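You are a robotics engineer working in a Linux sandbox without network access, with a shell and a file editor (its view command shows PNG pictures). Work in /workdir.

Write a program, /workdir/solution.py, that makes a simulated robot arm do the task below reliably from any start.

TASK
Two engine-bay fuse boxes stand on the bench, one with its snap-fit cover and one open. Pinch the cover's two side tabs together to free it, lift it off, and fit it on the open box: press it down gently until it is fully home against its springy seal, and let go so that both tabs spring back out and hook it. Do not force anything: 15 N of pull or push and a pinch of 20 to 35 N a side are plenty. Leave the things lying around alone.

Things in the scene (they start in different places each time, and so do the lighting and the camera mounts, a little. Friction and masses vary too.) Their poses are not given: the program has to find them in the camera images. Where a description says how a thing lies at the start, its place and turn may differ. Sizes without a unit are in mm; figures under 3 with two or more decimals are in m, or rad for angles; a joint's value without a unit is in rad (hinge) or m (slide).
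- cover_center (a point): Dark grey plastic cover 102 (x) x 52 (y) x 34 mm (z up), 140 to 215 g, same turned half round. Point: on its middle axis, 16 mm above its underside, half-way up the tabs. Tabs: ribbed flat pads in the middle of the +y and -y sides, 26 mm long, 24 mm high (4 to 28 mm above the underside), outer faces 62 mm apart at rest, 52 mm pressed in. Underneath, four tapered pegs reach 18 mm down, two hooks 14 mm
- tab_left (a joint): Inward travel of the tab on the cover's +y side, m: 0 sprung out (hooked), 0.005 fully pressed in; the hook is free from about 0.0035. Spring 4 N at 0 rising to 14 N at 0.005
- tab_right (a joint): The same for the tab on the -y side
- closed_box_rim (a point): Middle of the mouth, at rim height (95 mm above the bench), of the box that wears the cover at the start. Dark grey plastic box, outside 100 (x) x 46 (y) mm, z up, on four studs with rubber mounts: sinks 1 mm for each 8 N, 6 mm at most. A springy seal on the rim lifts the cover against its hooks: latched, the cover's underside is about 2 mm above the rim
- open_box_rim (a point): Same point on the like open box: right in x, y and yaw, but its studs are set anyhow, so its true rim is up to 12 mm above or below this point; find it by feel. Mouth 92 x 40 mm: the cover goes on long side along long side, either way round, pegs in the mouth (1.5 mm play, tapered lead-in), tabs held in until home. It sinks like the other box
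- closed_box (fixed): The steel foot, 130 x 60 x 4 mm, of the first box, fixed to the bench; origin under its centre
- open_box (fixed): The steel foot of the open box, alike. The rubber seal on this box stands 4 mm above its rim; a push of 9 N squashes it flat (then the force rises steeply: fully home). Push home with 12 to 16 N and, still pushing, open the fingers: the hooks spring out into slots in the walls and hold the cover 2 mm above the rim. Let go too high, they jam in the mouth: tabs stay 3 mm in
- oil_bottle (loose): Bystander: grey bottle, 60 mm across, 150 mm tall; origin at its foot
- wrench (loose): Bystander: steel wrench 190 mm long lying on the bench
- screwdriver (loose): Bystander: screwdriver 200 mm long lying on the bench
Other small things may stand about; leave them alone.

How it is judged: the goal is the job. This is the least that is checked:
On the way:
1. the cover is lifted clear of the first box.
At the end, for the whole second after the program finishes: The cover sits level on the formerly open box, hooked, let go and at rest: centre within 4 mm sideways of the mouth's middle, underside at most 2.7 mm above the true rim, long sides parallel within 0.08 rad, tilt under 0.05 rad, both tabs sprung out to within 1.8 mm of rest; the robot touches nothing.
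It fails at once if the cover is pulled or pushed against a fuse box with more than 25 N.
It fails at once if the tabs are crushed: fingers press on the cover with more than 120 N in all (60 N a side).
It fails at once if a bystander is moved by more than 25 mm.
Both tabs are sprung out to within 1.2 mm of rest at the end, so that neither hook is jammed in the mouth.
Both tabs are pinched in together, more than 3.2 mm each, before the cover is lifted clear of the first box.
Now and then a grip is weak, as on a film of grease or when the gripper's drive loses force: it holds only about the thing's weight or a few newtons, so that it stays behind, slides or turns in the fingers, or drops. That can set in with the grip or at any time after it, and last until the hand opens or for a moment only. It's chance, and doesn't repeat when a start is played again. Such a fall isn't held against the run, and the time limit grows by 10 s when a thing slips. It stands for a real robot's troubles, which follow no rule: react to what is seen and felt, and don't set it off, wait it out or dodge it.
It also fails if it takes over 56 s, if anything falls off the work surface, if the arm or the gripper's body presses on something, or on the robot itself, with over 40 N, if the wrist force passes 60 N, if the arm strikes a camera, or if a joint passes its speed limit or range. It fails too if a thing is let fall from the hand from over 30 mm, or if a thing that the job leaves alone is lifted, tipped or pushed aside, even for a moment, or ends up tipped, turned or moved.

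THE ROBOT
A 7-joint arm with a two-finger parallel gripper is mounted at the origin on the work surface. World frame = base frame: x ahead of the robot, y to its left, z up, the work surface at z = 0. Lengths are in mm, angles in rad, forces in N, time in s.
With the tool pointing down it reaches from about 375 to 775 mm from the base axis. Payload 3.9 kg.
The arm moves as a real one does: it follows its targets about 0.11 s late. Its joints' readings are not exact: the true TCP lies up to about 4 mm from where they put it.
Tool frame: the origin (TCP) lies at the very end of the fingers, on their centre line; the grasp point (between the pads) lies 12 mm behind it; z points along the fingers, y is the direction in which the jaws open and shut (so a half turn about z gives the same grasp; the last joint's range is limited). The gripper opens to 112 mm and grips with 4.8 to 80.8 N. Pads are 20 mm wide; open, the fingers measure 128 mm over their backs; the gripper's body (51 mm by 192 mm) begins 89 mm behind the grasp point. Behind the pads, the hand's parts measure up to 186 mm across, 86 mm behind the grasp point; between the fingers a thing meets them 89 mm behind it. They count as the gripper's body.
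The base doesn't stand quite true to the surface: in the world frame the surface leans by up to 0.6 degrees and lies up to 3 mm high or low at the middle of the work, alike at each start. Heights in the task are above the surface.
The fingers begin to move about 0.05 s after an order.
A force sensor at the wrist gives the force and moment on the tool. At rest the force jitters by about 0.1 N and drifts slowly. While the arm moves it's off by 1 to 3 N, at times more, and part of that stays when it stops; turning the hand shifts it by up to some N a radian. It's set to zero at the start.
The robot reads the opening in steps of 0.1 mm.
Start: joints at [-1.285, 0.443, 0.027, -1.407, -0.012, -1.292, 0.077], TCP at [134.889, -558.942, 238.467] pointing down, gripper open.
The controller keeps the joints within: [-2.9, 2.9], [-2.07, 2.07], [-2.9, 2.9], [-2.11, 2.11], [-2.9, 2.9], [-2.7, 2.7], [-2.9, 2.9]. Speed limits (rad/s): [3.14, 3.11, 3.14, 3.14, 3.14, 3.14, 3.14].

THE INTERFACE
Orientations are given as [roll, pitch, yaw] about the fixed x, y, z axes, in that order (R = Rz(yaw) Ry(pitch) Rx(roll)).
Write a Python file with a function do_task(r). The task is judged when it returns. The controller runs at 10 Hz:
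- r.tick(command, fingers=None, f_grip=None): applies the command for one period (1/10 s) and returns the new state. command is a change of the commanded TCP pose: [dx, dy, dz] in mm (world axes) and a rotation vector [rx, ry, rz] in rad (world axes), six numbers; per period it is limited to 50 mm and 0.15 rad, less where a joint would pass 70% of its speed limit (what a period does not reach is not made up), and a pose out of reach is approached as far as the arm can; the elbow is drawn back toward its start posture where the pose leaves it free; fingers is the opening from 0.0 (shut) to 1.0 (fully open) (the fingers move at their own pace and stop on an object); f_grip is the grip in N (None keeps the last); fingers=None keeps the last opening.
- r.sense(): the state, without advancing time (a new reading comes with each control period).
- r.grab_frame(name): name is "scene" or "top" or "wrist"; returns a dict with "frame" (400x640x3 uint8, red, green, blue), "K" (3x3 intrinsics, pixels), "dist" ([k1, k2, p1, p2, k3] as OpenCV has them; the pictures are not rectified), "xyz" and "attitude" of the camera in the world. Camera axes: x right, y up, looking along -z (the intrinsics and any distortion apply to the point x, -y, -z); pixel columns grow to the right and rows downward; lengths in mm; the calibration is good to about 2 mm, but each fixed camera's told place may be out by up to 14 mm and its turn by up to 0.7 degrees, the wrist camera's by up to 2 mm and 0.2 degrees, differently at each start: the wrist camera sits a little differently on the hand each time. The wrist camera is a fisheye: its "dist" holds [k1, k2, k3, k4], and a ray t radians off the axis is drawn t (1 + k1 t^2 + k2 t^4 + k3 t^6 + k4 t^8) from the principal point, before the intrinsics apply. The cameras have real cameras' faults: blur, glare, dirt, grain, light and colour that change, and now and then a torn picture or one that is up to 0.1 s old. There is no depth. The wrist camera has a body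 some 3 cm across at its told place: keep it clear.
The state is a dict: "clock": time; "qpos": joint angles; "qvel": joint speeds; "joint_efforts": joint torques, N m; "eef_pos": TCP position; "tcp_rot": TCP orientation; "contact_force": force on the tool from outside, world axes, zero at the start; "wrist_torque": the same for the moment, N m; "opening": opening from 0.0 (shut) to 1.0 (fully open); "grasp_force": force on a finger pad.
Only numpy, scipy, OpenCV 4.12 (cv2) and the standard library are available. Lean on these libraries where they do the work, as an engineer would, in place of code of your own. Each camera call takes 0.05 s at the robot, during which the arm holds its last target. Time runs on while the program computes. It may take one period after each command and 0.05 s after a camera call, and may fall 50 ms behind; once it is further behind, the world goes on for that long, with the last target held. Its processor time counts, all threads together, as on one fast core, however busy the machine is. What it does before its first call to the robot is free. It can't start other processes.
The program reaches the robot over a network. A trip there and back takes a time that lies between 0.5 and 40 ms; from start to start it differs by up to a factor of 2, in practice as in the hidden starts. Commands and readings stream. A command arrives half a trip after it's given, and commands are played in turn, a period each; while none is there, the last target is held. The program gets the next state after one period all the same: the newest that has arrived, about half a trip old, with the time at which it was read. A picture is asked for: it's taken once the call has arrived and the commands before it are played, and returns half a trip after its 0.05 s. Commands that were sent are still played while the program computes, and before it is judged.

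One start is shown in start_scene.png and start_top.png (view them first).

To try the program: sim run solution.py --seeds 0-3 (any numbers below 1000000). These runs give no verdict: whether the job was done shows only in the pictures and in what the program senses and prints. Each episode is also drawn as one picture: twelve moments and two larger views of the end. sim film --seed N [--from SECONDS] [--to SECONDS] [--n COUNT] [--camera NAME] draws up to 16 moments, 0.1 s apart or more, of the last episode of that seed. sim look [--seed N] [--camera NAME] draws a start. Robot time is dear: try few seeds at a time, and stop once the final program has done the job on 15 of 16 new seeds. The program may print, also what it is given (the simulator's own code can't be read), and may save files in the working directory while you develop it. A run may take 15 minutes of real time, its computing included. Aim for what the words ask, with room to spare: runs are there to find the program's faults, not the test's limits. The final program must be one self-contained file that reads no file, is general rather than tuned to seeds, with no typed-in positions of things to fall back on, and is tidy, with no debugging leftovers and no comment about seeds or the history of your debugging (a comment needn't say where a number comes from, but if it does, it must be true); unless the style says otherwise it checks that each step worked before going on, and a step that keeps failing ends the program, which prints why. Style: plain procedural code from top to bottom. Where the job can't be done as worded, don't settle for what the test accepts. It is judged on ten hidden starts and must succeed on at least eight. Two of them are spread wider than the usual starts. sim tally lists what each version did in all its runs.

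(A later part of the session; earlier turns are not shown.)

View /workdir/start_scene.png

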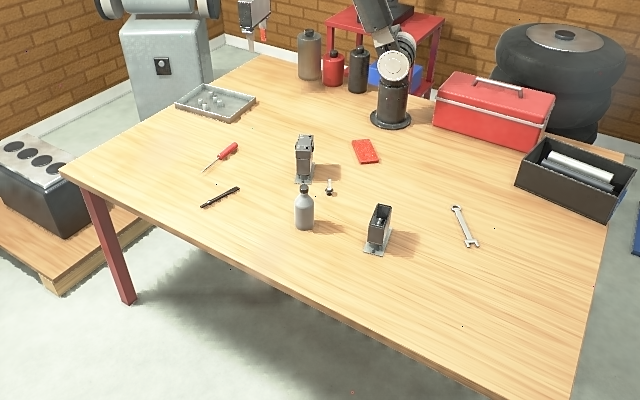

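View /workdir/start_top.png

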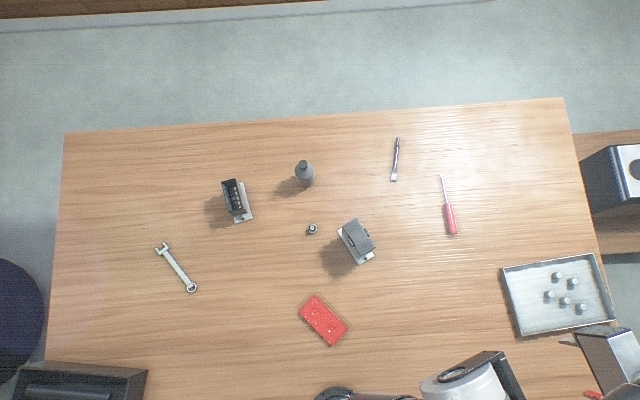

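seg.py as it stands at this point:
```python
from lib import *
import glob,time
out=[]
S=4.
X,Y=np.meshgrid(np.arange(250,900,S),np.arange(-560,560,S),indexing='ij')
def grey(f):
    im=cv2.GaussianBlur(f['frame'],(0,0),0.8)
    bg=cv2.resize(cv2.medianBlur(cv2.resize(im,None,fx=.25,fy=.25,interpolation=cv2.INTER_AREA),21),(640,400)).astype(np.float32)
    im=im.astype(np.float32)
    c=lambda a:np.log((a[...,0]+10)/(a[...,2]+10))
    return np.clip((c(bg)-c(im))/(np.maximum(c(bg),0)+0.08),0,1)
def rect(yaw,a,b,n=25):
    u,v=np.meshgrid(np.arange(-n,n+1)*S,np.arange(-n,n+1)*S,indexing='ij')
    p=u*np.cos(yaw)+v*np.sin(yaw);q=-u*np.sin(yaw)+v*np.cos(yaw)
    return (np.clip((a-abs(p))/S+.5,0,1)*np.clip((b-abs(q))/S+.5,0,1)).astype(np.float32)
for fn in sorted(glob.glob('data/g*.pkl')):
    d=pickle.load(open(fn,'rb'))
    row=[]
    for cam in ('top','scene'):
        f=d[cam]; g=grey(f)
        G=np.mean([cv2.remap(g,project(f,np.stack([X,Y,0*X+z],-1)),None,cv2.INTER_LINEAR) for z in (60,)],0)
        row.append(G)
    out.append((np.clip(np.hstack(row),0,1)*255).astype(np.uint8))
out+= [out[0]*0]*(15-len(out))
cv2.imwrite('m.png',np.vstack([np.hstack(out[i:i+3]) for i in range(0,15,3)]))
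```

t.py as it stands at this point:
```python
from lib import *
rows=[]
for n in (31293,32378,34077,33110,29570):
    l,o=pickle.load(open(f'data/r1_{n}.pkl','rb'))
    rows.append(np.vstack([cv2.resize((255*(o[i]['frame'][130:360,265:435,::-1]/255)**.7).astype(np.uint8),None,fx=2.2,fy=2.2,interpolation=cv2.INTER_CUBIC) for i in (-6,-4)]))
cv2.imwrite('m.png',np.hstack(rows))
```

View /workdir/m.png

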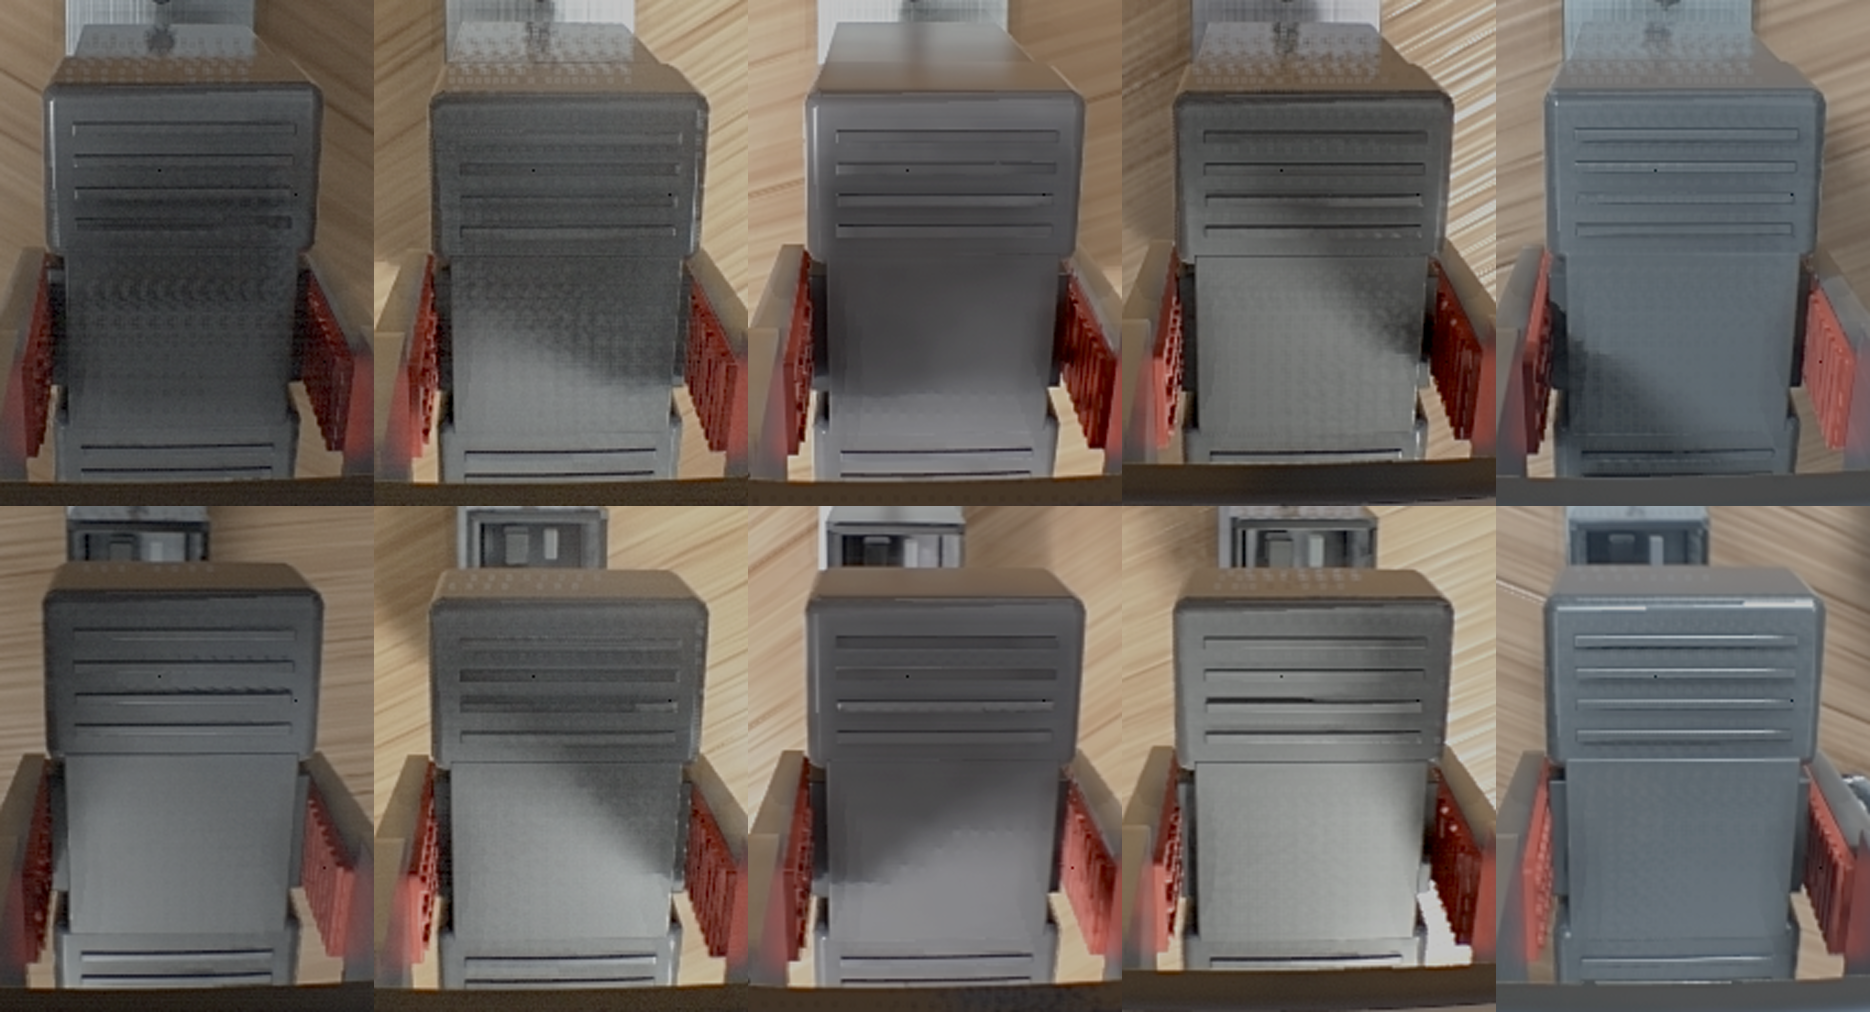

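```bash
cd /workdir; cat > solution.py <<'E'
"""Move the snap-fit cover from one fuse box to the other.

The top camera proposes where the boxes stand and the wrist camera measures them.
The cover is pinched, carried and pressed home by feel, and then inspected; if it
slipped or did not latch, it is found again and gripped afresh.

Units are mm, rad, N and s. A thing's pose is [x, y, z, yaw, pitch].
"""
import cv2
import numpy as np
from scipy.ndimage import gaussian_filter1d
from scipy.optimize import least_squares, minimize
from scipy.spatial.transform import Rotation

# Heights of the cover's centre and of the seal's top above the bench.
COVER_ON_BOX = 113
COVER_ON_BENCH = 34
SEAL_HEIGHTS = np.arange(83, 116, 4)
HOME_ABOVE_SEAL = 12        # cover's centre over the free seal's top when fully home
TCP_BELOW_COVER = 14        # puts the pads on the middle of the tabs

REACH = (365, 790)
TRAVEL_Z = 195              # carried pegs clear the bottle
LOOK_Z = 175
CAMERA_IN_TOOL = np.array([85.0, 13.0])     # ahead of and left of the TCP, seen from above

FULL_GAP = 112
CLEAR_GAP = 80
SHUT_GAP = 30
PINCH = 30
PUSH = 14
PULL_LIMIT = 11

ATTEMPTS = 4
TIME_LIMIT = 56

UP = np.array([0.0, 0.0, 1.0])
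arm = {}                    # the commanded TCP pose: "pos" and "rot"


# ---------------------------------------------------------------- shapes

def outline(edges):
    """Points 5 mm apart, with outward normals, on edges mirrored in x and in y."""
    points, normals = [], []
    for start, end, normal in edges:
        count = round(np.linalg.norm(np.subtract(end, start)) / 5)
        line = np.linspace(start, end, 2 * count + 1)[1::2]
        for mirror in ([1, 1, 1], [-1, 1, 1], [1, -1, 1], [-1, -1, 1]):
            points.extend(line * mirror)
            normals.extend([np.multiply(normal, mirror)] * count)
    return np.array(points), np.array(normals, float)


RIM = outline([((0, 23, 0), (46, 23, 0), (0, 1, 0)), ((50, 0, 0), (50, 19, 0), (1, 0, 0))])
COVER = outline([((20, 26, 16), (46, 26, 16), (0, 1, 0)), ((51, 0, 16), (51, 21, 16), (1, 0, 0))])
TABS = outline([((0, 31, 12), (11, 31, 12), (0, 1, 0))])
FOOT_END = (np.linspace([65, -20, 0], [65, 20, 0], 12), np.tile([1.0, 0, 0], (12, 1)))


def turn(pose):
    return Rotation.from_euler("yz", [pose[4], pose[3]])


def place(pose, points):
    """World coordinates of points given in a thing's own frame."""
    return points @ turn(pose).as_matrix().T + pose[:3]


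def pointing_down(yaw):
    return Rotation.from_euler("xyz", [np.pi, 0, yaw])


# ---------------------------------------------------------------- vision

def sample(frame, image, points):
    """Values of an image of this frame at an (m, n, 3) array of world points."""
    to_world = Rotation.from_euler("xyz", frame["attitude"]).as_matrix() * [1, -1, -1]
    rays = (points - frame["xyz"]) @ to_world
    flat = (rays[..., :2] / rays[..., 2:]).reshape(-1, 1, 2)
    if len(frame["dist"]) == 4:
        pixels = cv2.fisheye.distortPoints(flat, frame["K"], frame["dist"])
    else:
        pixels, _ = cv2.projectPoints(rays.reshape(-1, 3), np.zeros(3), np.zeros(3), frame["K"], frame["dist"])
    pixels = pixels.reshape(*points.shape[:2], 2).astype(np.float32)
    return cv2.remap(image, pixels, None, cv2.INTER_LINEAR, borderMode=cv2.BORDER_REPLICATE)


def greyness(picture):
    """0 on the wooden bench, lit or shaded, rising to 1 on colourless things."""
    picture = cv2.GaussianBlur(picture, (0, 0), 0.8)
    small = cv2.resize(picture, None, fx=0.25, fy=0.25, interpolation=cv2.INTER_AREA)
    bench = cv2.resize(cv2.medianBlur(small, 21), picture.shape[1::-1])
    warmth, bench_warmth = (np.log((p[..., 0] + 10.0) / (p[..., 2] + 10.0)) for p in (picture, bench))
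    return np.clip((bench_warmth - warmth) / (np.maximum(bench_warmth, 0) + 0.08), 0, 1).astype(np.float32)


def brightness(picture):
    """Low on the dark grey plastic, higher on steel and highest on wood."""
    red, _, blue = cv2.split(picture.astype(np.float32))
    return cv2.GaussianBlur(np.maximum(1.6 * red - 0.6 * blue, 0), (0, 0), 0.7)


def propose_boxes(frame, count):
    """Rough poses of the best box-sized grey patches; of the best two, the darker comes first."""
    cell = 5.0
    x, y = np.mgrid[150:900:cell, -700:700:cell]
    grey = sample(frame, greyness(frame["frame"]), np.dstack([x, y, np.full_like(x, 60)]))
    u, v = np.mgrid[-20:21, -20:21] * cell

    def mean_over(yaw, along, across, length, width):
        a = abs(u * np.cos(yaw) + v * np.sin(yaw) - along)
        b = abs(v * np.cos(yaw) - u * np.sin(yaw) - across)
        kernel = np.clip((length / 2 - a) / cell + 0.5, 0, 1) * np.clip((width / 2 - b) / cell + 0.5, 0, 1)
        return cv2.filter2D(grey, -1, kernel / kernel.sum())

    yaws = np.arange(-np.pi / 2, np.pi / 2, np.pi / 18)
    scores = []
    for yaw in yaws:
        inside = np.min([mean_over(yaw, along, 0, 40, 56) for along in (-40, 0, 40)], axis=0)
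        beside = np.max([mean_over(yaw, 0, across, 120, 18) for across in (-55, 55)], axis=0)
        scores.append(inside - beside)
    best, best_yaw = np.max(scores, axis=0), yaws[np.argmax(scores, axis=0)]
    best[(np.hypot(x, y) < REACH[0]) | (np.hypot(x, y) > REACH[1])] = -1

    poses = []
    for _ in range(count):
        at = np.unravel_index(best.argmax(), best.shape)
        poses.append(np.array([x[at], y[at], 100, best_yaw[at], 0]))
        best[np.hypot(x - x[at], y - y[at]) < 90] = -1
    lid = np.mgrid[-35:36:5, -12:13:4, 0:1][..., 0].T
    poses[:2] = sorted(poses[:2], key=lambda p: np.percentile(sample(frame, frame["frame"], place(p, lid)), 30))
    return poses


def search(frame, shape, guess, heights, reach, yaw_reach, cell=1.5):
    """Best (score, pose) of a level outline near a guess; a perfect match scores about 0.8.

    The steel foot's end is scored along with a rim, so that it is not taken for the rim's.
    """
    image = np.log(brightness(frame["frame"]) + 25)
    margin, half = int(72 / cell), int(reach / cell)
    u, v = np.mgrid[-half - margin:half + margin + 1, -half - margin:half + margin + 1] * cell
    yaws = guess[3] + np.linspace(-yaw_reach, yaw_reach, 2 * int(yaw_reach / (0.027 * cell)) + 1)
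    size = 2 * half + 1

    def votes(points, normals, z):
        plan = sample(frame, image, np.dstack([guess[0] + u, guess[1] + v, np.full_like(u, z)]))
        gx, gy = np.gradient(cv2.GaussianBlur(plan, (0, 0), 0.8))
        strength = np.hypot(gx, gy) + 0.06
        gx, gy = gx / strength, gy / strength
        total = np.zeros((len(yaws), size, size), np.float32)
        for layer, yaw in zip(total, yaws):
            spin = Rotation.from_euler("z", yaw)
            corners = np.rint(spin.apply(points) / cell).astype(int) + margin
            for (i, j, _), (nx, ny, _) in zip(corners, spin.apply(normals).astype(np.float32)):
                layer += nx * gx[i:i + size, j:j + size] + ny * gy[i:i + size, j:j + size]
        return total

    points, normals = shape
    scores = np.array([votes(points, normals, z + points[0, 2]) for z in heights])
    if shape is RIM:
        scores = (scores + abs(votes(*FOOT_END, 4))) / (len(points) + len(FOOT_END[0]))
    else:
        scores = scores / len(points)
    k, a, i, j = np.unravel_index(scores.argmax(), scores.shape)
    pose = [guess[0] + (i - half) * cell, guess[1] + (j - half) * cell, heights[k], yaws[a], 0]
    return float(scores.max()), np.array(pose)


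def edge_offsets(frame, shape, pose, reach):
    """How far outside each outline point the picture's dark-to-bright edge lies."""
    points, normals = shape
    pitch = 0.25
    across = np.arange(-reach - pitch, reach + 1.5 * pitch, pitch)
    lines = points[:, None] + across[:, None] * normals[:, None]
    image = brightness(frame["frame"])
    profiles = sum(sample(frame, image, place(pose, lines + along * np.cross(normals, UP)[:, None]))
                   for along in range(-2, 3))
    slopes = gaussian_filter1d(profiles, 1.0, axis=1, order=1, mode="nearest")
    peak = slopes[:, 1:-1].argmax(axis=1) + 1
    a, b, c = (slopes[np.arange(len(points)), peak + k] for k in (-1, 0, 1))
    return across[peak] + pitch * np.clip((a - c) / np.minimum(2 * (a - 2 * b + c), -1e-6), -1, 1)


def refine(frame, shape, pose):
    """Fit an outline to the picture's edges; returns the pose and the share of points that agree."""
    points, normals = shape
    level_weight = 10 if shape is COVER else 1000
    for reach in (3.0, 2.0, 1.5):
        seen = place(pose, points + edge_offsets(frame, shape, pose, reach)[:, None] * normals)

        def misfit(trial):
            back = turn(trial).as_matrix()
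            eye, rays = (frame["xyz"] - trial[:3]) @ back, (seen - frame["xyz"]) @ back
            hits = eye + rays * ((points[:, 2] - eye[2]) / rays[:, 2])[:, None]
            return np.r_[((hits - points) * normals).sum(axis=1), level_weight * trial[4]]

        fit = least_squares(misfit, pose, loss="cauchy", f_scale=0.35, x_scale=[1, 1, 4, 0.02, 0.1], ftol=1e-4)
        pose = fit.x
    return pose, np.mean(abs(fit.fun[:-1]) < 0.6)


def tab_travel(frame, cover):
    """How far each tab stands in from its rest."""
    offsets = edge_offsets(frame, TABS, cover, 4.5)
    return np.array([-np.median(offsets[TABS[0][:, 1] * side > 0]) for side in (1, -1)])


def track_in_hand(reference, cover, picture):
    """Pose of the held cover, as if the hand still stood where it took the reference picture.

    The edges on the cover's top are matched with the reference; returns (pose, correlation).
    """
    def edges(image, blur):
        grey = cv2.GaussianBlur(np.log(brightness(image) + 25), (0, 0), 0.6)
        slopes = np.dstack([np.tanh(abs(g) / 0.04) for g in np.gradient(grey)])
        return cv2.GaussianBlur(slopes, (0, 0), blur) - cv2.GaussianBlur(slopes, (0, 0), 6)

    def matcher(spacing, blur):
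        x, y = np.meshgrid(np.r_[-27:-16:spacing, 17:53:spacing], np.r_[-28:28.1:spacing])
        top = np.c_[x.ravel(), y.ravel(), np.full(x.size, 17)]
        model = sample(reference, edges(reference["frame"], blur), place(cover, top)[None]).ravel()
        model = (model - model.mean()) / model.std()
        image = edges(picture, blur)

        def match(shifts):
            shifts = np.atleast_2d(shifts)
            spins = Rotation.from_euler("y", shifts[:, 3] / 40).as_matrix()
            moved = top @ spins.transpose(0, 2, 1) + shifts[:, None, :3]
            seen = sample(reference, image, place(cover, moved)).reshape(len(shifts), -1)
            return seen @ model / (seen.std(axis=1) * model.size + 1e-9)
        return match

    fine = matcher(1.0, 0.9)

    def polish(start):
        return minimize(lambda s: 0.003 * abs(s[2:]).sum() - fine(s)[0], start, method="Nelder-Mead",
                        options={"initial_simplex": start + np.r_[np.zeros((1, 4)), np.eye(4)],
                                 "xatol": 0.1, "fatol": 1e-3})

    fit = polish(np.zeros(4))
    if -fit.fun < 0.6:
        grid = np.mgrid[-6:7:2, 0:1, -24:9:3, -14:15:2].reshape(4, -1).T
        ranked = grid[np.argsort(-matcher(2.0, 2.0)(grid))]
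        fit = min([fit] + [polish(start) for start in ranked[:3]], key=lambda f: f.fun)
    return np.r_[place(cover, fit.x[:3]), cover[3], cover[4] + fit.x[3] / 40], fine(fit.x)[0]
E
cat > t.py <<'E'
from solution import *
import pickle,time,glob
np.set_printoptions(precision=3,suppress=True,linewidth=200)
for fn in sorted(glob.glob('data/g*.pkl')):
    t=time.time();c=propose_boxes(pickle.load(open(fn,'rb'))['top'],4)
    print(fn[5:],' | '.join('%4d %4d %5.2f'%(x[0],x[1],x[3]) for x in c),round(time.time()-t,2))
def g(f):
    s=f['state'];y=s['tcp_rot'][2];return np.r_[place(np.r_[s['eef_pos'],y,0],np.array([48,13,0]))[:2],100,y,0]
for n in (31293,32378,34077,33110,29570,32327,32113):
    l,o=pickle.load(open(f'data/r1_{n}.pkl','rb')); print(n)
    for i in (1,2,6,7,len(o)-1):
        f=o[i];t=time.time()
        a=search(f,COVER,g(f),[113],45,.3);b=search(f,RIM,g(f),SEAL_HEIGHTS,45,.3);t1=time.time()
        M,p=(COVER,a[1]) if a[0]>b[0] else (RIM,b[1])
        p2,q=refine(f,M,p)
        print('  ',i,'%.2f %.2f'%(a[0],b[0]),p,p2,round(q,2),tab_travel(f,p2) if M is COVER else '','%.2f %.2f'%(t1-t,time.time()-t1))
        if i==7: cov=p2*[1,1,1,1,0]
    if n in (32327,32113): continue
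    for i in range(-6,-1):
        t=time.time();p,c=track_in_hand(o[-7],cov,o[i]['frame'])
        print('     hand',turn(cov).inv().apply(p[:3]-cov[:3]),p[4].round(3),c.round(2),round(time.time()-t,2))
E
OMP_NUM_THREADS=1 python3 t.py
```

```text
g295706.pkl  590  150  0.35 |  450 -265 -0.52 |  355 -680 -1.57 |  255 -580  0.17 0.29
g309182.pkl  580 -155 -0.17 |  490  145  0.00 |  150  690 -1.57 |  330 -575 -0.35 0.27
g312938.pkl  550  350  0.00 |  410 -150  0.52 |  150  695 -1.40 |  350 -700 -1.57 0.34
g313868.pkl  465 -245  0.35 |  525   75 -0.35 |  150  695 -1.57 |  350 -700 -1.57 0.35
g316561.pkl  540 -210 -0.17 |  420  185  0.35 |  150  680 -1.57 |  345 -575 -0.70 0.35
g317689.pkl  530 -150 -0.52 |  555  255 -0.35 |  260 -570  0.17 |  150  645 -1.57 0.31
g320690.pkl  525  130 -0.70 |  400 -240 -0.35 |  355 -700 -1.57 |  245 -565  0.17 0.3
g321139.pkl  410  300 -0.52 |  560 -140 -0.35 |  245 -555  0.52 |  335 -545 -0.52 0.29
g323278.pkl  560  -50  0.35 |  150  675 -1.57 |  250 -575  0.17 |  595  175 -0.52 0.47
g323783.pkl  465 -220 -0.52 |  435   75 -0.52 |  730  300  1.22 |  150  695 -1.57 0.37
g331106.pkl  530 -145 -0.35 |  600  135 -0.35 |  150  675 -1.57 |  730  295  1.22 0.37
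g336729.pkl  485   80  0.52 |  570  -60  0.17 |  150  630 -1.57 |  340 -565 -0.52 0.37
g340772.pkl  500  -75 -0.35 |  595  120 -0.70 |  345 -555 -0.52 |  150  675 -1.57 0.37
g345415.pkl  425  205 -0.52 |  595 -275  0.00 |  150  695 -1.40 |  350 -685 -1.57 0.35
31293
   1 0.47 0.75 [553.227 335.71   87.     -0.128   0.   ] [552.266 334.158  81.008  -0.116   0.   ] 0.67  0.14 0.03
   2 0.48 0.71 [561.483 336.335 107.     -0.114   0.   ] [558.652 336.607 100.908  -0.113   0.   ] 1.0  0.14 0.02
   6 0.67 0.42 [ 414.069 -159.724  113.       0.524    0.   ] [ 413.668 -160.464  112.411    0.534    0.046] 1.0 [ 0.088 -0.757] 0.14 0.02
   7 0.75 0.40 [ 414.042 -160.095  113.       0.531    0.   ] [ 414.078 -160.156  113.149    0.535    0.035] 1.0 [ 0.017 -0.912] 0.14 0.02
   17 0.73 0.43 [559.833 336.722 113.     -0.114   0.   ] [560.083 336.581 116.965  -0.11    0.031] 1.0 [-0.342 -0.616] 0.12 0.02
     hand [0.659 1.237 0.083] 0.002 0.74 0.06
     hand [0.804 1.176 0.311] 0.001 0.73 0.05
     hand [0.963 1.19  0.398] 0.0 0.6 0.05
     hand [0.908 1.197 0.378] -0.0 0.6 0.36
     hand [0.86 1.23 0.36] -0.0 0.57 0.26
32378
   1 0.45 0.68 [ 469.999 -220.557   99.      -0.481    0.   ] [ 467.624 -219.305   94.445   -0.447    0.   ] 1.0  0.11 0.02
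   2 0.43 0.69 [ 469.566 -220.85    99.      -0.447    0.   ] [ 467.747 -219.711   94.632   -0.451    0.   ] 1.0  0.11 0.02
   6 0.75 0.46 [427.409  86.794 113.     -0.568   0.   ] [427.094  86.553 109.824  -0.571   0.026] 1.0 [-0.644 -0.724] 0.10 0.02
   7 0.76 0.48 [427.409  85.702 113.     -0.573   0.   ] [427.374  86.017 110.32   -0.571   0.016] 1.0 [-0.496 -0.581] 0.10 0.02
   17 0.78 0.52 [ 467.438 -220.225  113.      -0.45     0.   ] [ 467.192 -220.059  109.153   -0.45     0.023] 0.94 [-0.764 -0.588] 0.11 0.02
     hand [-0.309 -2.173 -0.481] 0.004 0.74 0.04
     hand [-0.139 -2.159 -0.39 ] -0.001 0.75 0.05
     hand [-0.291 -2.147 -0.615] 0.002 0.69 0.04
     hand [-0.345 -2.134 -0.545] 0.004 0.69 0.04
     hand [-0.282 -2.154 -0.446] 0.004 0.72 0.05
34077
   1 0.48 0.69 [589.58  117.037  95.     -0.61    0.   ] [589.253 116.592  92.883  -0.601   0.   ] 1.0  0.11 0.02
   2 0.45 0.70 [592.007 114.884  99.     -0.602   0.   ] [589.364 116.474  92.771  -0.599   0.   ] 1.0  0.13 0.03
   6 0.72 0.43 [487.756 -81.14  113.     -0.31    0.   ] [487.943 -81.316 113.057  -0.293   0.034] 1.0 [-0.775 -0.446] 0.13 0.02
   7 0.77 0.44 [488.463 -81.304 113.     -0.295   0.   ] [488.334 -81.387 113.059  -0.291   0.034] 1.0 [-0.076 -0.872] 0.11 0.02
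   17 0.73 0.46 [591.2   115.161 113.     -0.6     0.   ] [589.878 115.069 107.526  -0.601   0.016] 1.0 [-0.562 -0.712] 0.13 0.03
     hand [-0.732 -2.175 -0.533] 0.003 0.83 0.07
     hand [-0.717 -2.226 -0.607] 0.0 0.82 0.06
     hand [-0.746 -2.235 -0.888] -0.002 0.77 0.06
     hand [-0.735 -2.279 -0.841] -0.002 0.76 0.05
     hand [-0.779 -2.228 -0.653] 0.0 0.75 0.04
33110
   1 0.50 0.75 [ 539.027 -154.673   87.      -0.392    0.   ] [ 537.407 -153.287   85.38    -0.397    0.   ] 0.77  0.13 0.02
   2 0.51 0.77 [ 538.061 -154.39    83.      -0.394    0.   ] [ 537.682 -152.898   86.311   -0.396    0.   ] 0.69  0.12 0.02
   6 0.71 0.44 [609.309 131.218 113.     -0.521   0.   ] [608.42  132.213 110.049  -0.508   0.019] 1.0 [-0.874 -0.535] 0.10 0.02
   7 0.76 0.47 [608.312 131.761 113.     -0.509   0.   ] [608.382 132.146 109.92   -0.508   0.034] 1.0 [-0.613 -0.533] 0.11 0.02
   17 0.65 0.44 [ 546.943 -152.847  113.      -0.394    0.   ] [ 547.795 -154.964  114.511   -0.373   -0.189] 0.89 [-2.17  -0.671] 0.10 0.03
     hand [-0.883 -1.615 -0.956] -0.001 0.8 0.05
     hand [-0.755 -1.615 -0.746] -0.004 0.78 0.05
     hand [-0.777 -1.596 -0.915] -0.001 0.78 0.07
     hand [-0.865 -1.632 -0.986] -0.001 0.78 0.06
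     hand [-0.775 -1.611 -0.796] 0.001 0.78 0.06
29570
   1 0.41 0.74 [591.572 157.773  91.      0.392   0.   ] [592.866 158.356  92.451   0.381   0.   ] 0.98  0.11 0.02
   2 0.42 0.73 [590.646 158.227  87.      0.382   0.   ] [593.036 158.383  92.91    0.382   0.   ] 0.92  0.13 0.02
   6 0.74 0.45 [ 445.355 -256.791  113.      -0.354    0.   ] [ 445.477 -256.805  113.215   -0.33     0.032] 1.0 [-0.573 -1.1  ] 0.13 0.02
   7 0.78 0.41 [ 445.356 -258.058  113.      -0.333    0.   ] [ 445.653 -257.194  113.937   -0.333    0.027] 1.0 [-0.44  -0.833] 0.13 0.02
   17 0.74 0.53 [593.173 160.103 113.      0.382   0.   ] [594.958 159.821 118.744   0.403  -0.093] 0.86 [2.631 2.272] 0.13 0.02
     hand [-0.107  0.43  -0.103] 0.007 0.8 0.04
     hand [ 0.132  0.422 -0.061] -0.001 0.78 0.05
     hand [-0.012  0.523  0.056] 0.004 0.66 0.04
     hand [-0.019  0.539  0.066] 0.003 0.67 0.03
     hand [-0.889  0.401  0.257] -0.164 0.58 0.26
32327
   1 0.40 0.64 [569.405 -44.507 107.      0.261   0.   ] [567.876 -44.62  105.774   0.27    0.   ] 1.0  0.12 0.02
   2 0.36 0.67 [562.159 -42.189  83.      0.271   0.   ] [561.196 -42.999  85.281   0.29    0.   ] 0.6  0.11 0.02
   6 0.27 0.21 [ 303.82  -568.691  113.       0.091    0.   ] [ 301.011 -569.013  106.604    0.102   -0.01 ] 0.81 [4.39  1.773] 0.11 0.03
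   7 0.27 0.22 [ 285.479 -574.215  113.       0.144    0.   ] [ 282.352 -573.541  101.414    0.179    0.1  ] 0.61 [1.015 0.964] 0.10 0.03
   17 0.37 0.70 [561.273 -42.875  83.      0.269   0.   ] [561.655 -44.523  85.446   0.27    0.   ] 0.67  0.10 0.02
32113
   1 0.26 0.14 [414.43  244.53  113.     -0.785   0.   ] [414.143 249.869 105.197  -0.85   -0.042] 0.47 [-1.28   2.225] 0.14 0.04
   2 0.28 0.13 [411.664 249.438 113.     -0.809   0.   ] [410.526 248.38  114.979  -0.853  -0.02 ] 0.44 [-1.212  0.634] 0.14 0.04
   6 0.21 0.10 [ 556.426 -201.128  113.      -0.569    0.   ] [ 556.534 -203.3    115.93    -0.543    0.137] 0.53 [0.918 1.148] 0.14 0.03
   7 0.19 0.14 [ 554.753 -200.397  113.      -0.527    0.   ] [ 552.73  -199.132  113.605   -0.454    0.237] 0.53 [2.277 0.771] 0.14 0.04
   17 0.31 0.15 [412.33  248.739 113.     -0.856   0.   ] [411.381 251.586 109.88   -0.881   0.019] 0.5 [-0.171  1.099] 0.14 0.04
```

```bash
cd /workdir; python3 - <<'E'
s=open('solution.py').read()
a=s.index('    image = np.log(brightness(frame["frame"]) + 25)\n    margin'); b=s.index('    k, a, i, j = np.unravel')
s=s[:a]+'''    margin, half = int(72 / cell), int(reach / cell)
    u, v = np.mgrid[-half - margin:half + margin + 1, -half - margin:half + margin + 1] * cell
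    yaws = guess[3] + np.linspace(-yaw_reach, yaw_reach, 2 * int(yaw_reach / (0.027 * cell)) + 1)
    size = 2 * half + 1

    def votes(image, points, normals, z):
        plan = sample(frame, image, np.dstack([guess[0] + u, guess[1] + v, np.full_like(u, z)]))
        gx, gy = np.gradient(cv2.GaussianBlur(plan, (0, 0), 0.8))
        strength = np.hypot(gx, gy) + KK[0]
        gx, gy = gx / strength, gy / strength
        total = np.zeros((len(yaws), size, size), np.float32)
        for layer, yaw in zip(total, yaws):
            spin = Rotation.from_euler("z", yaw)
            corners = np.rint(spin.apply(points) / cell).astype(int) + margin
            for (i, j, _), (nx, ny, _) in zip(corners, spin.apply(normals).astype(np.float32)):
                layer += nx * gx[i:i + size, j:j + size] + ny * gy[i:i + size, j:j + size]
        return total / len(points)

    light = brightness(frame["frame"])
    light /= np.median(light[::4, ::4])
    points, normals = shape
    scores = np.array([votes(light, points, normals, z + points[0, 2]) for z in heights])
    if shape is RIM:
        scores = 0.8 * scores + 0.2 * votes(-greyness(frame["frame"]), *FOOT_END, 4)
    LAST[:]=[scores.max((1,2,3))]
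'''+s[b:]
s=s.replace('UP = np','KK=[0.06];LAST=[]\nUP = np')
s=s.replace('''        beside = np.max([mean_over(yaw, 0, across, 120, 18) for across in (-55, 55)], axis=0)
        scores.append(inside - beside)''','''        beside = np.mean([mean_over(yaw, 0, across, 150, 18) for across in (-55, 55)], axis=0)
        beyond = np.mean([mean_over(yaw, along, 0, 18, 90) for along in (-85, 85)], axis=0)
        scores.append(inside - (beside + beyond) / 2)''')
s=s.replace("np.mgrid[150:900:cell, -700:700:cell]","np.mgrid[150:900:cell, -650:650:cell]")
s=s.replace("best[(np.hypot(x, y) < REACH[0]) | (np.hypot(x, y) > REACH[1])] = -1","best[(np.hypot(x, y) < REACH[0]) | (np.hypot(x, y) > REACH[1]) | (abs(np.arctan2(y, x)) > WORK_SECTOR)] = -1")
s=s.replace("TRAVEL_Z =","WORK_SECTOR = 0.9           # the boxes are sought this far to either side of straight ahead\nTRAVEL_Z =")
open('solution.py','w').write(s)
E
cat > t.py <<'E'
from solution import *
import pickle,time,glob
np.set_printoptions(precision=2,suppress=True,linewidth=200)
for fn in sorted(glob.glob('data/g*.pkl')):
    t=time.time();c=propose_boxes(pickle.load(open(fn,'rb'))['top'],4)
    print(fn[5:],' | '.join('%4d %4d %5.2f'%(x[0],x[1],x[3]) for x in c),round(time.time()-t,2))
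def g(f):
    s=f['state'];y=s['tcp_rot'][2];return np.r_[place(np.r_[s['eef_pos'],y,0],np.array([48,13,0]))[:2],100,y,0]
for KK[0] in (0.06,0.2):
  for n,z in ((31293,101),(32378,94),(34077,93),(33110,107),(29570,93),(32327,105),(32113,84.5)):
    l,o=pickle.load(open(f'data/r1_{n}.pkl','rb'))
    for i in (1,2):
        f=o[i]
        G=g(f) if n!=32113 else np.array([412,297,100,-.47,0])
        a=search(f,COVER,G,[113],45,.3);b=search(f,RIM,G,SEAL_HEIGHTS,45,.3)
        p2,q=refine(f,RIM,b[1])
        print(n,z,'%.2f'%a[0],LAST[0],b[1][2],p2[:4],round(q,2))
E
OMP_NUM_THREADS=1 python3 t.py
```

```text
g295706.pkl  590  150  0.35 |  450 -265 -0.52 |  580  405 -0.35 |  755  100  1.40 0.51
g309182.pkl  580 -155 -0.17 |  490  145  0.00 |  740   -5  0.00 |  730  300  1.22 0.51
g312938.pkl  545  350  0.17 |  410 -150  0.52 |  715   10  0.17 |  615 -365  0.00 0.5
g313868.pkl  460 -245  0.35 |  525   75 -0.35 |  735  -25 -0.17 |  620 -405  0.17 0.41
g316561.pkl  540 -210 -0.17 |  420  185  0.35 |  775  -65 -0.17 |  595  440 -0.52 0.44
g317689.pkl  530 -150 -0.52 |  555  255 -0.35 |  620 -370  0.52 |  580  405  0.35 0.45
g320690.pkl  525  130 -0.52 |  400 -235 -0.35 |  760  -35 -0.35 |  735  285  1.40 0.46
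g321139.pkl  410  300 -0.52 |  550 -140 -0.52 |  565  405  0.52 |  740   -5  0.17 0.42
g323278.pkl  560  -45  0.17 |  595  180  0.00 |  500  350  0.00 |  720   35 -0.35 0.47
g323783.pkl  465 -220 -0.52 |  435   80 -0.52 |  730  300  1.22 |  530  -15 -1.57 0.5
g331106.pkl  530 -145 -0.35 |  600  135 -0.35 |  730  295  1.22 |  455 -410  0.70 0.53
g336729.pkl  485   80  0.52 |  565  -55  0.35 |  545 -400  0.70 |  785   30  0.17 0.53
g340772.pkl  605  125 -0.52 |  500  -70 -0.35 |  510  360  0.52 |  745  -25  0.17 0.52
g345415.pkl  425  200 -0.35 |  585 -270  0.00 |  525  385 -0.17 |  740  275 -1.57 0.51
31293 101 0.45 [0.62 0.64 0.63 0.7  0.73 0.74 0.73 0.71 0.66] 103.0 [558.74 336.47 101.57  -0.11] 1.0
31293 101 0.46 [0.58 0.6  0.63 0.68 0.71 0.72 0.72 0.71 0.67] 107.0 [558.65 336.61 100.91  -0.11] 1.0
32378 94 0.42 [0.59 0.66 0.7  0.71 0.71 0.68 0.63 0.58 0.56] 95.0 [ 467.62 -219.3    94.44   -0.45] 1.0
32378 94 0.41 [0.62 0.69 0.72 0.74 0.73 0.7  0.65 0.61 0.57] 95.0 [ 467.75 -219.71   94.64   -0.45] 1.0
34077 93 0.45 [0.69 0.73 0.73 0.75 0.72 0.67 0.62 0.59 0.55] 95.0 [589.25 116.59  92.88  -0.6 ] 1.0
34077 93 0.43 [0.65 0.69 0.71 0.72 0.7  0.67 0.63 0.59 0.56] 95.0 [589.36 116.47  92.76  -0.6 ] 1.0
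33110 107 0.47 [0.63 0.63 0.63 0.65 0.66 0.7  0.72 0.72 0.71] 111.0 [ 544.09 -153.62  106.53   -0.39] 1.0
33110 107 0.48 [0.61 0.62 0.62 0.63 0.68 0.71 0.72 0.72 0.7 ] 107.0 [ 544.28 -153.69  107.01   -0.4 ] 1.0
29570 93 0.39 [0.66 0.72 0.74 0.75 0.73 0.7  0.67 0.64 0.62] 95.0 [592.86 158.35  92.43   0.38] 0.98
29570 93 0.40 [0.7  0.74 0.76 0.75 0.74 0.71 0.67 0.64 0.62] 91.0 [593.03 158.38  92.87   0.38] 0.92
32327 105 0.40 [0.59 0.57 0.58 0.59 0.63 0.67 0.69 0.69 0.66] 107.0 [567.87 -44.62 105.76   0.27] 1.0
32327 105 0.35 [0.58 0.61 0.59 0.58 0.64 0.69 0.7  0.69 0.65] 107.0 [567.98 -44.71 105.33   0.27] 1.0
32113 84.5 0.41 [0.67 0.68 0.67 0.64 0.61 0.59 0.56 0.54 0.54] 87.0 [412.58 297.76  84.57  -0.47] 0.9
32113 84.5 0.42 [0.71 0.71 0.7  0.65 0.6  0.59 0.58 0.55 0.54] 87.0 [412.47 297.66  84.55  -0.47] 0.96
31293 101 0.27 [0.36 0.39 0.4  0.44 0.47 0.48 0.47 0.44 0.4 ] 103.0 [558.74 336.47 101.57  -0.11] 1.0
31293 101 0.29 [0.34 0.35 0.4  0.44 0.47 0.48 0.46 0.44 0.4 ] 103.0 [558.65 336.61 100.91  -0.11] 1.0
32378 94 0.25 [0.36 0.41 0.44 0.45 0.45 0.42 0.38 0.36 0.34] 95.0 [ 467.62 -219.3    94.44   -0.45] 1.0
32378 94 0.26 [0.38 0.43 0.46 0.48 0.47 0.44 0.41 0.37 0.34] 95.0 [ 467.75 -219.71   94.64   -0.45] 1.0
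34077 93 0.29 [0.43 0.47 0.48 0.49 0.46 0.42 0.39 0.36 0.34] 95.0 [589.25 116.59  92.88  -0.6 ] 1.0
34077 93 0.27 [0.4  0.45 0.47 0.47 0.45 0.41 0.39 0.36 0.35] 95.0 [589.36 116.47  92.76  -0.6 ] 1.0
33110 107 0.30 [0.37 0.37 0.37 0.39 0.42 0.46 0.48 0.48 0.45] 107.0 [ 544.09 -153.62  106.53   -0.39] 1.0
33110 107 0.30 [0.36 0.37 0.37 0.38 0.44 0.47 0.48 0.47 0.44] 107.0 [ 544.28 -153.69  107.01   -0.4 ] 1.0
29570 93 0.22 [0.41 0.45 0.47 0.48 0.47 0.45 0.43 0.41 0.39] 95.0 [592.86 158.35  92.43   0.38] 0.98
29570 93 0.23 [0.44 0.48 0.49 0.49 0.48 0.45 0.43 0.41 0.39] 91.0 [593.03 158.38  92.87   0.38] 0.92
32327 105 0.24 [0.35 0.33 0.33 0.33 0.37 0.41 0.43 0.42 0.39] 107.0 [567.87 -44.62 105.76   0.27] 1.0
32327 105 0.23 [0.33 0.33 0.33 0.32 0.39 0.42 0.43 0.42 0.38] 107.0 [567.98 -44.71 105.33   0.27] 1.0
32113 84.5 0.25 [0.41 0.42 0.41 0.39 0.38 0.35 0.34 0.33 0.33] 87.0 [412.58 297.76  84.57  -0.47] 0.9
32113 84.5 0.25 [0.44 0.45 0.43 0.39 0.37 0.35 0.34 0.34 0.33] 87.0 [412.47 297.66  84.55  -0.47] 0.96
```

```bash
cd /workdir; python3 - <<'E'
s=open('solution.py').read()
s=s.replace('KK=[0.06];LAST=[]\n','').replace('KK[0]','0.06').replace('    LAST[:]=[scores.max((1,2,3))]\n','')
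s=s.replace("TIME_LIMIT = 56\n","MATCH = 0.55                # least search score that counts as found\n")
s=s.replace("a perfect match scores about 0.8","a good match scores about 0.7")
s=s.replace('''def refine(frame, shape, pose):
    """Fit an outline to the picture's edges; returns the pose and the share of points that agree."""
    points, normals = shape
    level_weight = 10 if shape is COVER else 1000
''','''def refine(frame, shape, pose, level):
    """Fit an outline to the picture's edges; returns the pose and the share of points that agree."""
    points, normals = shape
''')
s=s.replace('''        def misfit(trial):
            back''','''        def misfit(free):
            trial = np.r_[free, 0][:5]
            back''')
s=s.replace("return np.r_[((hits - points) * normals).sum(axis=1), level_weight * trial[4]]","return ((hits - points) * normals).sum(axis=1)")
s=s.replace('''        fit = least_squares(misfit, pose, loss="cauchy", f_scale=0.35, x_scale=[1, 1, 4, 0.02, 0.1], ftol=1e-4)
        pose = fit.x
    return pose, np.mean(abs(fit.fun[:-1]) < 0.6)
''','''        fit = least_squares(misfit, pose[:4] if level else pose, loss="cauchy", f_scale=0.35,
                            x_scale="jac", ftol=1e-4)
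        pose = np.r_[fit.x, 0][:5]
    return pose, np.mean(abs(fit.fun) < 0.6)
''')
s+='''

# ---------------------------------------------------------------- motion

def adopt_measured_pose(r):
    state = r.sense()
    arm.update(pos=np.array(state["eef_pos"]), rot=Rotation.from_euler("xyz", state["tcp_rot"]))


def step(r, shift=(0, 0, 0), spin=(0, 0, 0), gap=None):
    arm.update(pos=arm["pos"] + shift, rot=Rotation.from_rotvec(spin) * arm["rot"])
    return r.tick(np.r_[shift, spin], None if gap is None else gap / FULL_GAP, PINCH)


def wait(r, ticks, gap=None):
    """Hold still; returns the mean force and moment over the last three ticks."""
    return np.mean([wrench(step(r, gap=gap)) for _ in range(ticks)][-3:], axis=0)


def wrench(state):
    return np.r_[state["contact_force"], state["wrist_torque"]]


def move(r, pos, rot, speed=450, abort=None):
    """Go smoothly to a pose along an arc round the base; False if abort(state) ended it early."""
    start, end = (np.array([np.hypot(p[0], p[1]), np.arctan2(p[1], p[0]), p[2]]) for p in (arm["pos"], pos))
    length = np.linalg.norm((end - start) * [1, (start[0] + end[0]) / 2, 1])
    spin = (rot * arm["rot"].inv()).as_rotvec()
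    seconds = max(1.5 * length / speed, np.sqrt(length / 150), 1.3 * np.linalg.norm(spin), 0.1)
    t = np.linspace(0, 1, int(np.ceil(10 * seconds)) + 1)
    progress = t * t * (3 - 2 * t)
    for done, share in zip(progress[1:], np.diff(progress)):
        radius, bearing, z = start + done * (end - start)
        state = step(r, [radius * np.cos(bearing), radius * np.sin(bearing), z] - arm["pos"], share * spin)
        if abort and abort(state):
            return False
    return True


def rise(r, z, abort=None):
    return move(r, np.r_[arm["pos"][:2], max(z, arm["pos"][2])], arm["rot"], abort=abort)


def gap_of(state):
    return state["opening"] * FULL_GAP


def tabs_held_in(state):
    return 49.5 < gap_of(state) < 54


def hand_empty(state):
    return gap_of(state) < 38


# ---------------------------------------------------------------- finding things

def look_at(r, pose, z=LOOK_Z, ahead=45):
    """Wrist picture taken from over a thing's long axis, some way ahead of its centre."""
    yaw = (pose[3] + np.pi / 2) % np.pi - np.pi / 2
    pos = place(np.r_[pose[:2], z, yaw, 0], np.r_[[ahead, 0] - CAMERA_IN_TOOL, 0])
    pos[:2] *= max(1, NEAREST_LOOK / np.hypot(pos[0], pos[1]))
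    for _ in range(2):
        move(r, pos, pointing_down(yaw))
        wait(r, 4)
        if np.linalg.norm(r.sense()["eef_pos"] - pos) < 10:
            break
        adopt_measured_pose(r)
    return r.grab_frame("wrist")


def measure(r, frame, shape, rough, heights):
    """Centre the camera on a roughly found thing and fit it in three pictures.

    Returns the median pose and the pictures, or None if the outline does not fit.
    """
    rough, _ = refine(frame, shape, rough, level=True)
    ahead, aside, _ = turn(rough).inv().apply(frame["xyz"] - rough[:3])
    if abs(ahead - 45) > 6 or abs(aside) > 5:
        frame = look_at(r, rough)
    frames, poses = [], []
    for _ in range(3):
        step(r)
        frames.append(r.grab_frame("wrist"))
    for frame in frames:
        _, start = search(frame, shape, rough, heights, reach=9, yaw_reach=0.05)
        pose, agree = refine(frame, shape, start, level=shape is RIM)
        if 0 < abs(pose[4]) < 0.07:
            pose, agree = refine(frame, shape, pose, level=True)
        if agree > 0.6:
            poses.append(pose)
    return (np.median(poses, axis=0), frames) if poses else None


def find_boxes(r):
    """Poses of the cover and of the open box's seal; None for one that is not found."""
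    cover = rim = None
    for camera in ("top", "wrist"):
        if camera == "wrist":
            look_at(r, np.array([np.mean(REACH), 0, 0, 0, 0]), z=SURVEY_Z, ahead=100)
        frames = [r.grab_frame(camera) for _ in range(3)]
        steady = dict(frames[0], frame=np.sort([f["frame"] for f in frames], axis=0)[1])
        for guess in propose_boxes(steady, 3):
            if any(p is not None and np.linalg.norm(p[:2] - guess[:2]) < 70 for p in (cover, rim)):
                continue
            frame = look_at(r, guess)
            options = [(*search(frame, shape, guess, heights, reach=45, yaw_reach=0.3), shape, heights)
                       for shape, heights in ((COVER, COVER_HEIGHTS), (RIM, SEAL_HEIGHTS))]
            score, rough, shape, heights = max(options, key=lambda option: option[0])
            found = measure(r, frame, shape, rough, heights) if score > MATCH else None
            if found and shape is COVER:
                cover = found[0]
            elif found:
                rim = found[0]
            if cover is not None and rim is not None:
                return cover, rim
    return cover, rim


def find_cover(r, expected):
    """Look for the cover where it is expected and, failing that, all round the hand.

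    Returns its pose and its tabs' travel, or None.
    """
    found = None
    if expected is not None:
        heights = expected[2] + np.arange(-4, 21, 4)
        frame = look_at(r, expected, z=max(LOOK_Z, expected[2] + 60))
        score, rough = search(frame, COVER, expected, heights, reach=24, yaw_reach=0.2)
        found = measure(r, frame, COVER, rough, heights) if score > MATCH else None
    if not found:
        here = np.r_[arm["pos"], arm["rot"].as_euler("xyz")[2], 0]
        frame = look_at(r, here, z=SURVEY_Z, ahead=CAMERA_IN_TOOL[0])
        _, rough = search(frame, COVER, here, [COVER_ON_BENCH, 75, 115], reach=220, yaw_reach=np.pi / 2, cell=3)
        rough[3] = (rough[3] + np.pi / 2) % np.pi - np.pi / 2
        frame = look_at(r, rough, z=TRAVEL_Z)
        score, rough = search(frame, COVER, rough, np.arange(10, 145, 8), reach=30, yaw_reach=0.15)
        found = measure(r, frame, COVER, rough, rough[2] + np.arange(-8, 9, 4)) if score > MATCH else None
    if not found:
        return None
    cover, frames = found
    fits = [refine(frame, COVER, cover, level=cover[4] == 0)[0] for frame in frames]
    return cover, np.median([tab_travel(frame, pose) for frame, pose in zip(frames, fits)], axis=0)


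# ---------------------------------------------------------------- handling the cover

def pinch(r, cover):
    """Close the fingers on the tabs, giving way sideways so that both go in together.

    Returns the grip (what is needed to follow the cover in the hand), or None.
    """
    rot = pointing_down(cover[3])
    move(r, np.r_[cover[:2], max(cover[2] + 35, 150)], rot)
    rest = wait(r, 2)
    if not move(r, cover[:3] - TCP_BELOW_COVER * UP, rot, speed=110,
                abort=lambda state: np.linalg.norm((wrench(state) - rest)[:3]) > 8):
        return None
    rest = wait(r, 4, gap=72)
    grip = {"frame": r.grab_frame("wrist"), "tcp": r.sense()["eef_pos"], "rot": rot,
            "cover": cover, "held": cover, "rest": rest}
    jaw_axis = rot.apply([0, 1, 0])
    for gap in [60] * 5 + [56] * 3 + [SHUT_GAP] * 4:
        side_force = (wrench(r.sense()) - rest)[:3] @ jaw_axis
        state = step(r, np.clip(0.08 * side_force, -0.6, 0.6) * jaw_axis, gap=gap)
    if not tabs_held_in(state):
        return None
    follow_cover(r, grip)
    return grip


def follow_cover(r, grip):
    """Update where the cover sits in the hand; returns how far it has moved since last time."""
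    for _ in range(2):
        pose, correlation = track_in_hand(grip["frame"], grip["cover"], r.grab_frame("wrist")["frame"])
        if correlation > 0.4:
            change, grip["held"] = pose - grip["held"], pose
            return np.linalg.norm(change * [1, 1, 1, 0, 40])
    return 0


def home_pose(grip, rim):
    """The TCP pose that puts the held cover fully home on a box."""
    carry = turn(rim) * turn(grip["held"]).inv()
    return rim[:3] + HOME_ABOVE_SEAL * UP + carry.apply(grip["tcp"] - grip["held"][:3]), carry * grip["rot"]


def lift(r, grip):
    """Draw the cover up gently; False if it is caught or does not come along."""
    for rate in [1, 2] + [2.5] * 5:
        state = step(r, rate * UP)
        if (grip["rest"] - wrench(state))[2] > PULL_LIMIT or not tabs_held_in(state):
            return False
    if follow_cover(r, grip) > 3:
        return False
    return move(r, arm["pos"] + 20 * UP, arm["rot"], speed=50,
                abort=lambda state: (grip["rest"] - wrench(state))[2] > PULL_LIMIT or hand_empty(state))


def carry_to(r, grip, rim):
    """Bring the cover over the open box; False if it drops on the way."""
    pos, rot = home_pose(grip, rim)
    return (rise(r, TRAVEL_Z, abort=hand_empty)
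            and move(r, np.r_[pos[:2], TRAVEL_Z], rot, speed=350, abort=hand_empty))


def press(r, home_z, rest):
    """Lower the cover by feel, giving way sideways, until it is pushed home with PUSH.

    Returns "home", "blocked" (it stands on the rim) or "slipped", and the last load.
    """
    heights, steady = [], 0
    for _ in range(90):
        state = r.sense()
        load = wrench(state) - rest
        height = state["eef_pos"][2] - home_z
        heights.append(height)
        steady = steady + 1 if load[2] > PUSH - 1 else 0
        if steady >= 3:
            return "home", load
        if height < -5 or hand_empty(state) or (load[2] > 4 and not tabs_held_in(state)):
            return "slipped", load
        if height > 10:
            if load[2] > 3.5 and heights[-6:][0] - height < 1.5:
                return "blocked", load
            rate = np.clip(0.25 * (6 - load[2]), -0.5, 1.5)
        else:
            rate = np.clip(0.07 * (PUSH - load[2]), -0.5, 1.0)
        sideways = 0.1 * (load[:2] - np.clip(load[:2], -1, 1))
        step(r, np.r_[np.clip(sideways, -0.5, 0.5), -rate])
    return "slipped", load


def insert(r, grip, rim):
    """Lead the pegs into the mouth and push the cover home, stepping aside if a peg lands on the rim."""
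    aim = rim.copy()
    follow_cover(r, grip)
    for _ in range(3):
        pos, rot = home_pose(grip, aim)
        if not move(r, pos + HOVER * UP, rot, abort=hand_empty):
            return "slipped"
        if follow_cover(r, grip) > 1:
            pos, rot = home_pose(grip, aim)
            move(r, pos + HOVER * UP, rot)
        outcome, load = press(r, pos[2], wait(r, 5))
        if outcome != "blocked":
            break
        force, moment = turn(rim).inv().apply(load.reshape(2, 3))
        contact = np.array([-1000 * moment[1] - SENSOR_TO_PEGS * force[0],
                            1000 * moment[0] - SENSOR_TO_PEGS * force[1]]) / force[2]
        aim[:3] = place(aim, np.r_[-np.clip(contact / [16, 8], -2.5, 2.5), 0])
    return outcome


def let_go(r):
    wait(r, 5, gap=CLEAR_GAP)
    rise(r, max(arm["pos"][2] + 45, 160))


def in_mouth(cover, rim):
    """The cover lies level with its pegs well into this box."""
    skew = abs(np.sin(cover[3] - rim[3]))
    return (np.linalg.norm(cover[:2] - rim[:2]) < 3.5 and skew < 0.06 and abs(cover[4]) < 0.07
            and cover[2] - rim[2] < HOME_ABOVE_SEAL + 10)


def transfer(r, cover, rim):
    """One go at getting the cover home on the open box.

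    Returns how it ended and where the cover should now be (None if it fell).
    """
    seated = rim + np.r_[(HOME_ABOVE_SEAL + 2) * UP, 0, 0]
    grip = pinch(r, cover)
    if grip is None:
        return "the tabs could not be pinched", cover
    if in_mouth(cover, rim):
        outcome, _ = press(r, home_pose(grip, rim)[0][2], grip["rest"] - COVER_WEIGHT * np.r_[UP, 0, 0, 0])
        return outcome, seated
    if not lift(r, grip):
        return "the cover did not come up with the hand", cover
    if not carry_to(r, grip, rim):
        return "the cover fell on the way", None
    return insert(r, grip, rim), seated


def do_task(r):
    adopt_measured_pose(r)
    step(r, gap=CLEAR_GAP)
    cover, rim = find_boxes(r)
    if cover is None or rim is None:
        print("Stopped: could not find the", "cover" if cover is None else "open box")
        return

    for attempt in range(1, ATTEMPTS + 1):
        outcome, expected = transfer(r, cover, rim)
        let_go(r)
        found = find_cover(r, expected)
        if found is None:
            print(f"Stopped: {outcome}, and the cover cannot be found lying upright")
            return
        cover, tabs = found
        print(f"Attempt {attempt}: {outcome}; cover at {(cover - rim)[:3].round(1)} mm from the open box's seal, "
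              f"pitch {cover[4]:.2f}, tabs {tabs.round(1)} mm in")
        if in_mouth(cover, rim) and cover[2] - rim[2] < HOME_ABOVE_SEAL + 7 and tabs.max() < 0.7:
            print("Done: the cover is latched on the open box")
            return
        if cover[2] < COVER_ON_BENCH - 9:
            print("Stopped: the cover has fallen over and its tabs cannot be pinched from above")
            return
    print(f"Stopped: the cover is not latched after {ATTEMPTS} attempts")
'''
s=s.replace("COVER_ON_BOX = 113\n","COVER_HEIGHTS = [110, 116]\n")
s=s.replace("LOOK_Z = 175\n","LOOK_Z = 175\nSURVEY_Z = 340\nNEAREST_LOOK = 355          # least distance of the TCP from the base axis\nHOVER = 32                  # above home, with the pegs still clear of the seal\n")
s=s.replace("PULL_LIMIT = 11\n","PULL_LIMIT = 11\nCOVER_WEIGHT = 1.8\nSENSOR_TO_PEGS = 260\n")
s=s.replace("heights, reach, yaw_reach, cell=1.5","heights, reach, yaw_reach, cell=1.5")
open('solution.py','w').write(s)
E
cat > mk.sh <<'E'
(cat solution.py; echo "TAG='$1'"; cat ${2:-/dev/null}; cat rec.py) > dev.py
E
sh mk.sh 2; sim run dev.py --seeds 0,7,12,2
```

```text
seed 0: ran (17.07 s, 1.05 s of it while the program computed)
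  peaks (forces smoothed over 0.04 s; joint_speed as a share of its limit): {'wrist_N': 1.39, 'joint_speed': 0.27}
  printed:
    Stopped: could not find the cover
    data/r2_32327.pkl
seed 7: ran (25.47 s, 0.74 s of it while the program computed)
  peaks (forces smoothed over 0.04 s; joint_speed as a share of its limit): {'wrist_N': 11.39, 'joint_speed': 0.23}
  printed:
    Attempt 1: home; cover at [ 0.  -0.5 14.9] mm from the open box's seal, pitch 0.00, tabs [-0.5 -0.6] mm in
    Done: the cover is latched on the open box
    data/r2_29570.pkl
seed 12: ran (24.72 s, 0.67 s of it while the program computed)
  peaks (forces smoothed over 0.04 s; joint_speed as a share of its limit): {'wrist_N': 11.85, 'joint_speed': 0.27}
  printed:
    Attempt 1: home; cover at [-0.  -0.2 15.8] mm from the open box's seal, pitch 0.00, tabs [-0.5 -0.6] mm in
    Done: the cover is latched on the open box
    data/r2_32113.pkl
seed 2: ran (17.69 s, 1.12 s of it while the program computed)
  peaks (forces smoothed over 0.04 s; joint_speed as a share of its limit): {'wrist_N': 1.31, 'joint_speed': 0.43}
  printed:
    Stopped: could not find the cover
    data/r2_31768.pkl
seed 0 drawn, picture: /workdir/pics/film_26_0.png
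seed 2 drawn, picture: /workdir/pics/film_26_2.png
seed 7 drawn, picture: /workdir/pics/film_26_7.png
seed 12 drawn, picture: /workdir/pics/film_26_12.png
4 run
```

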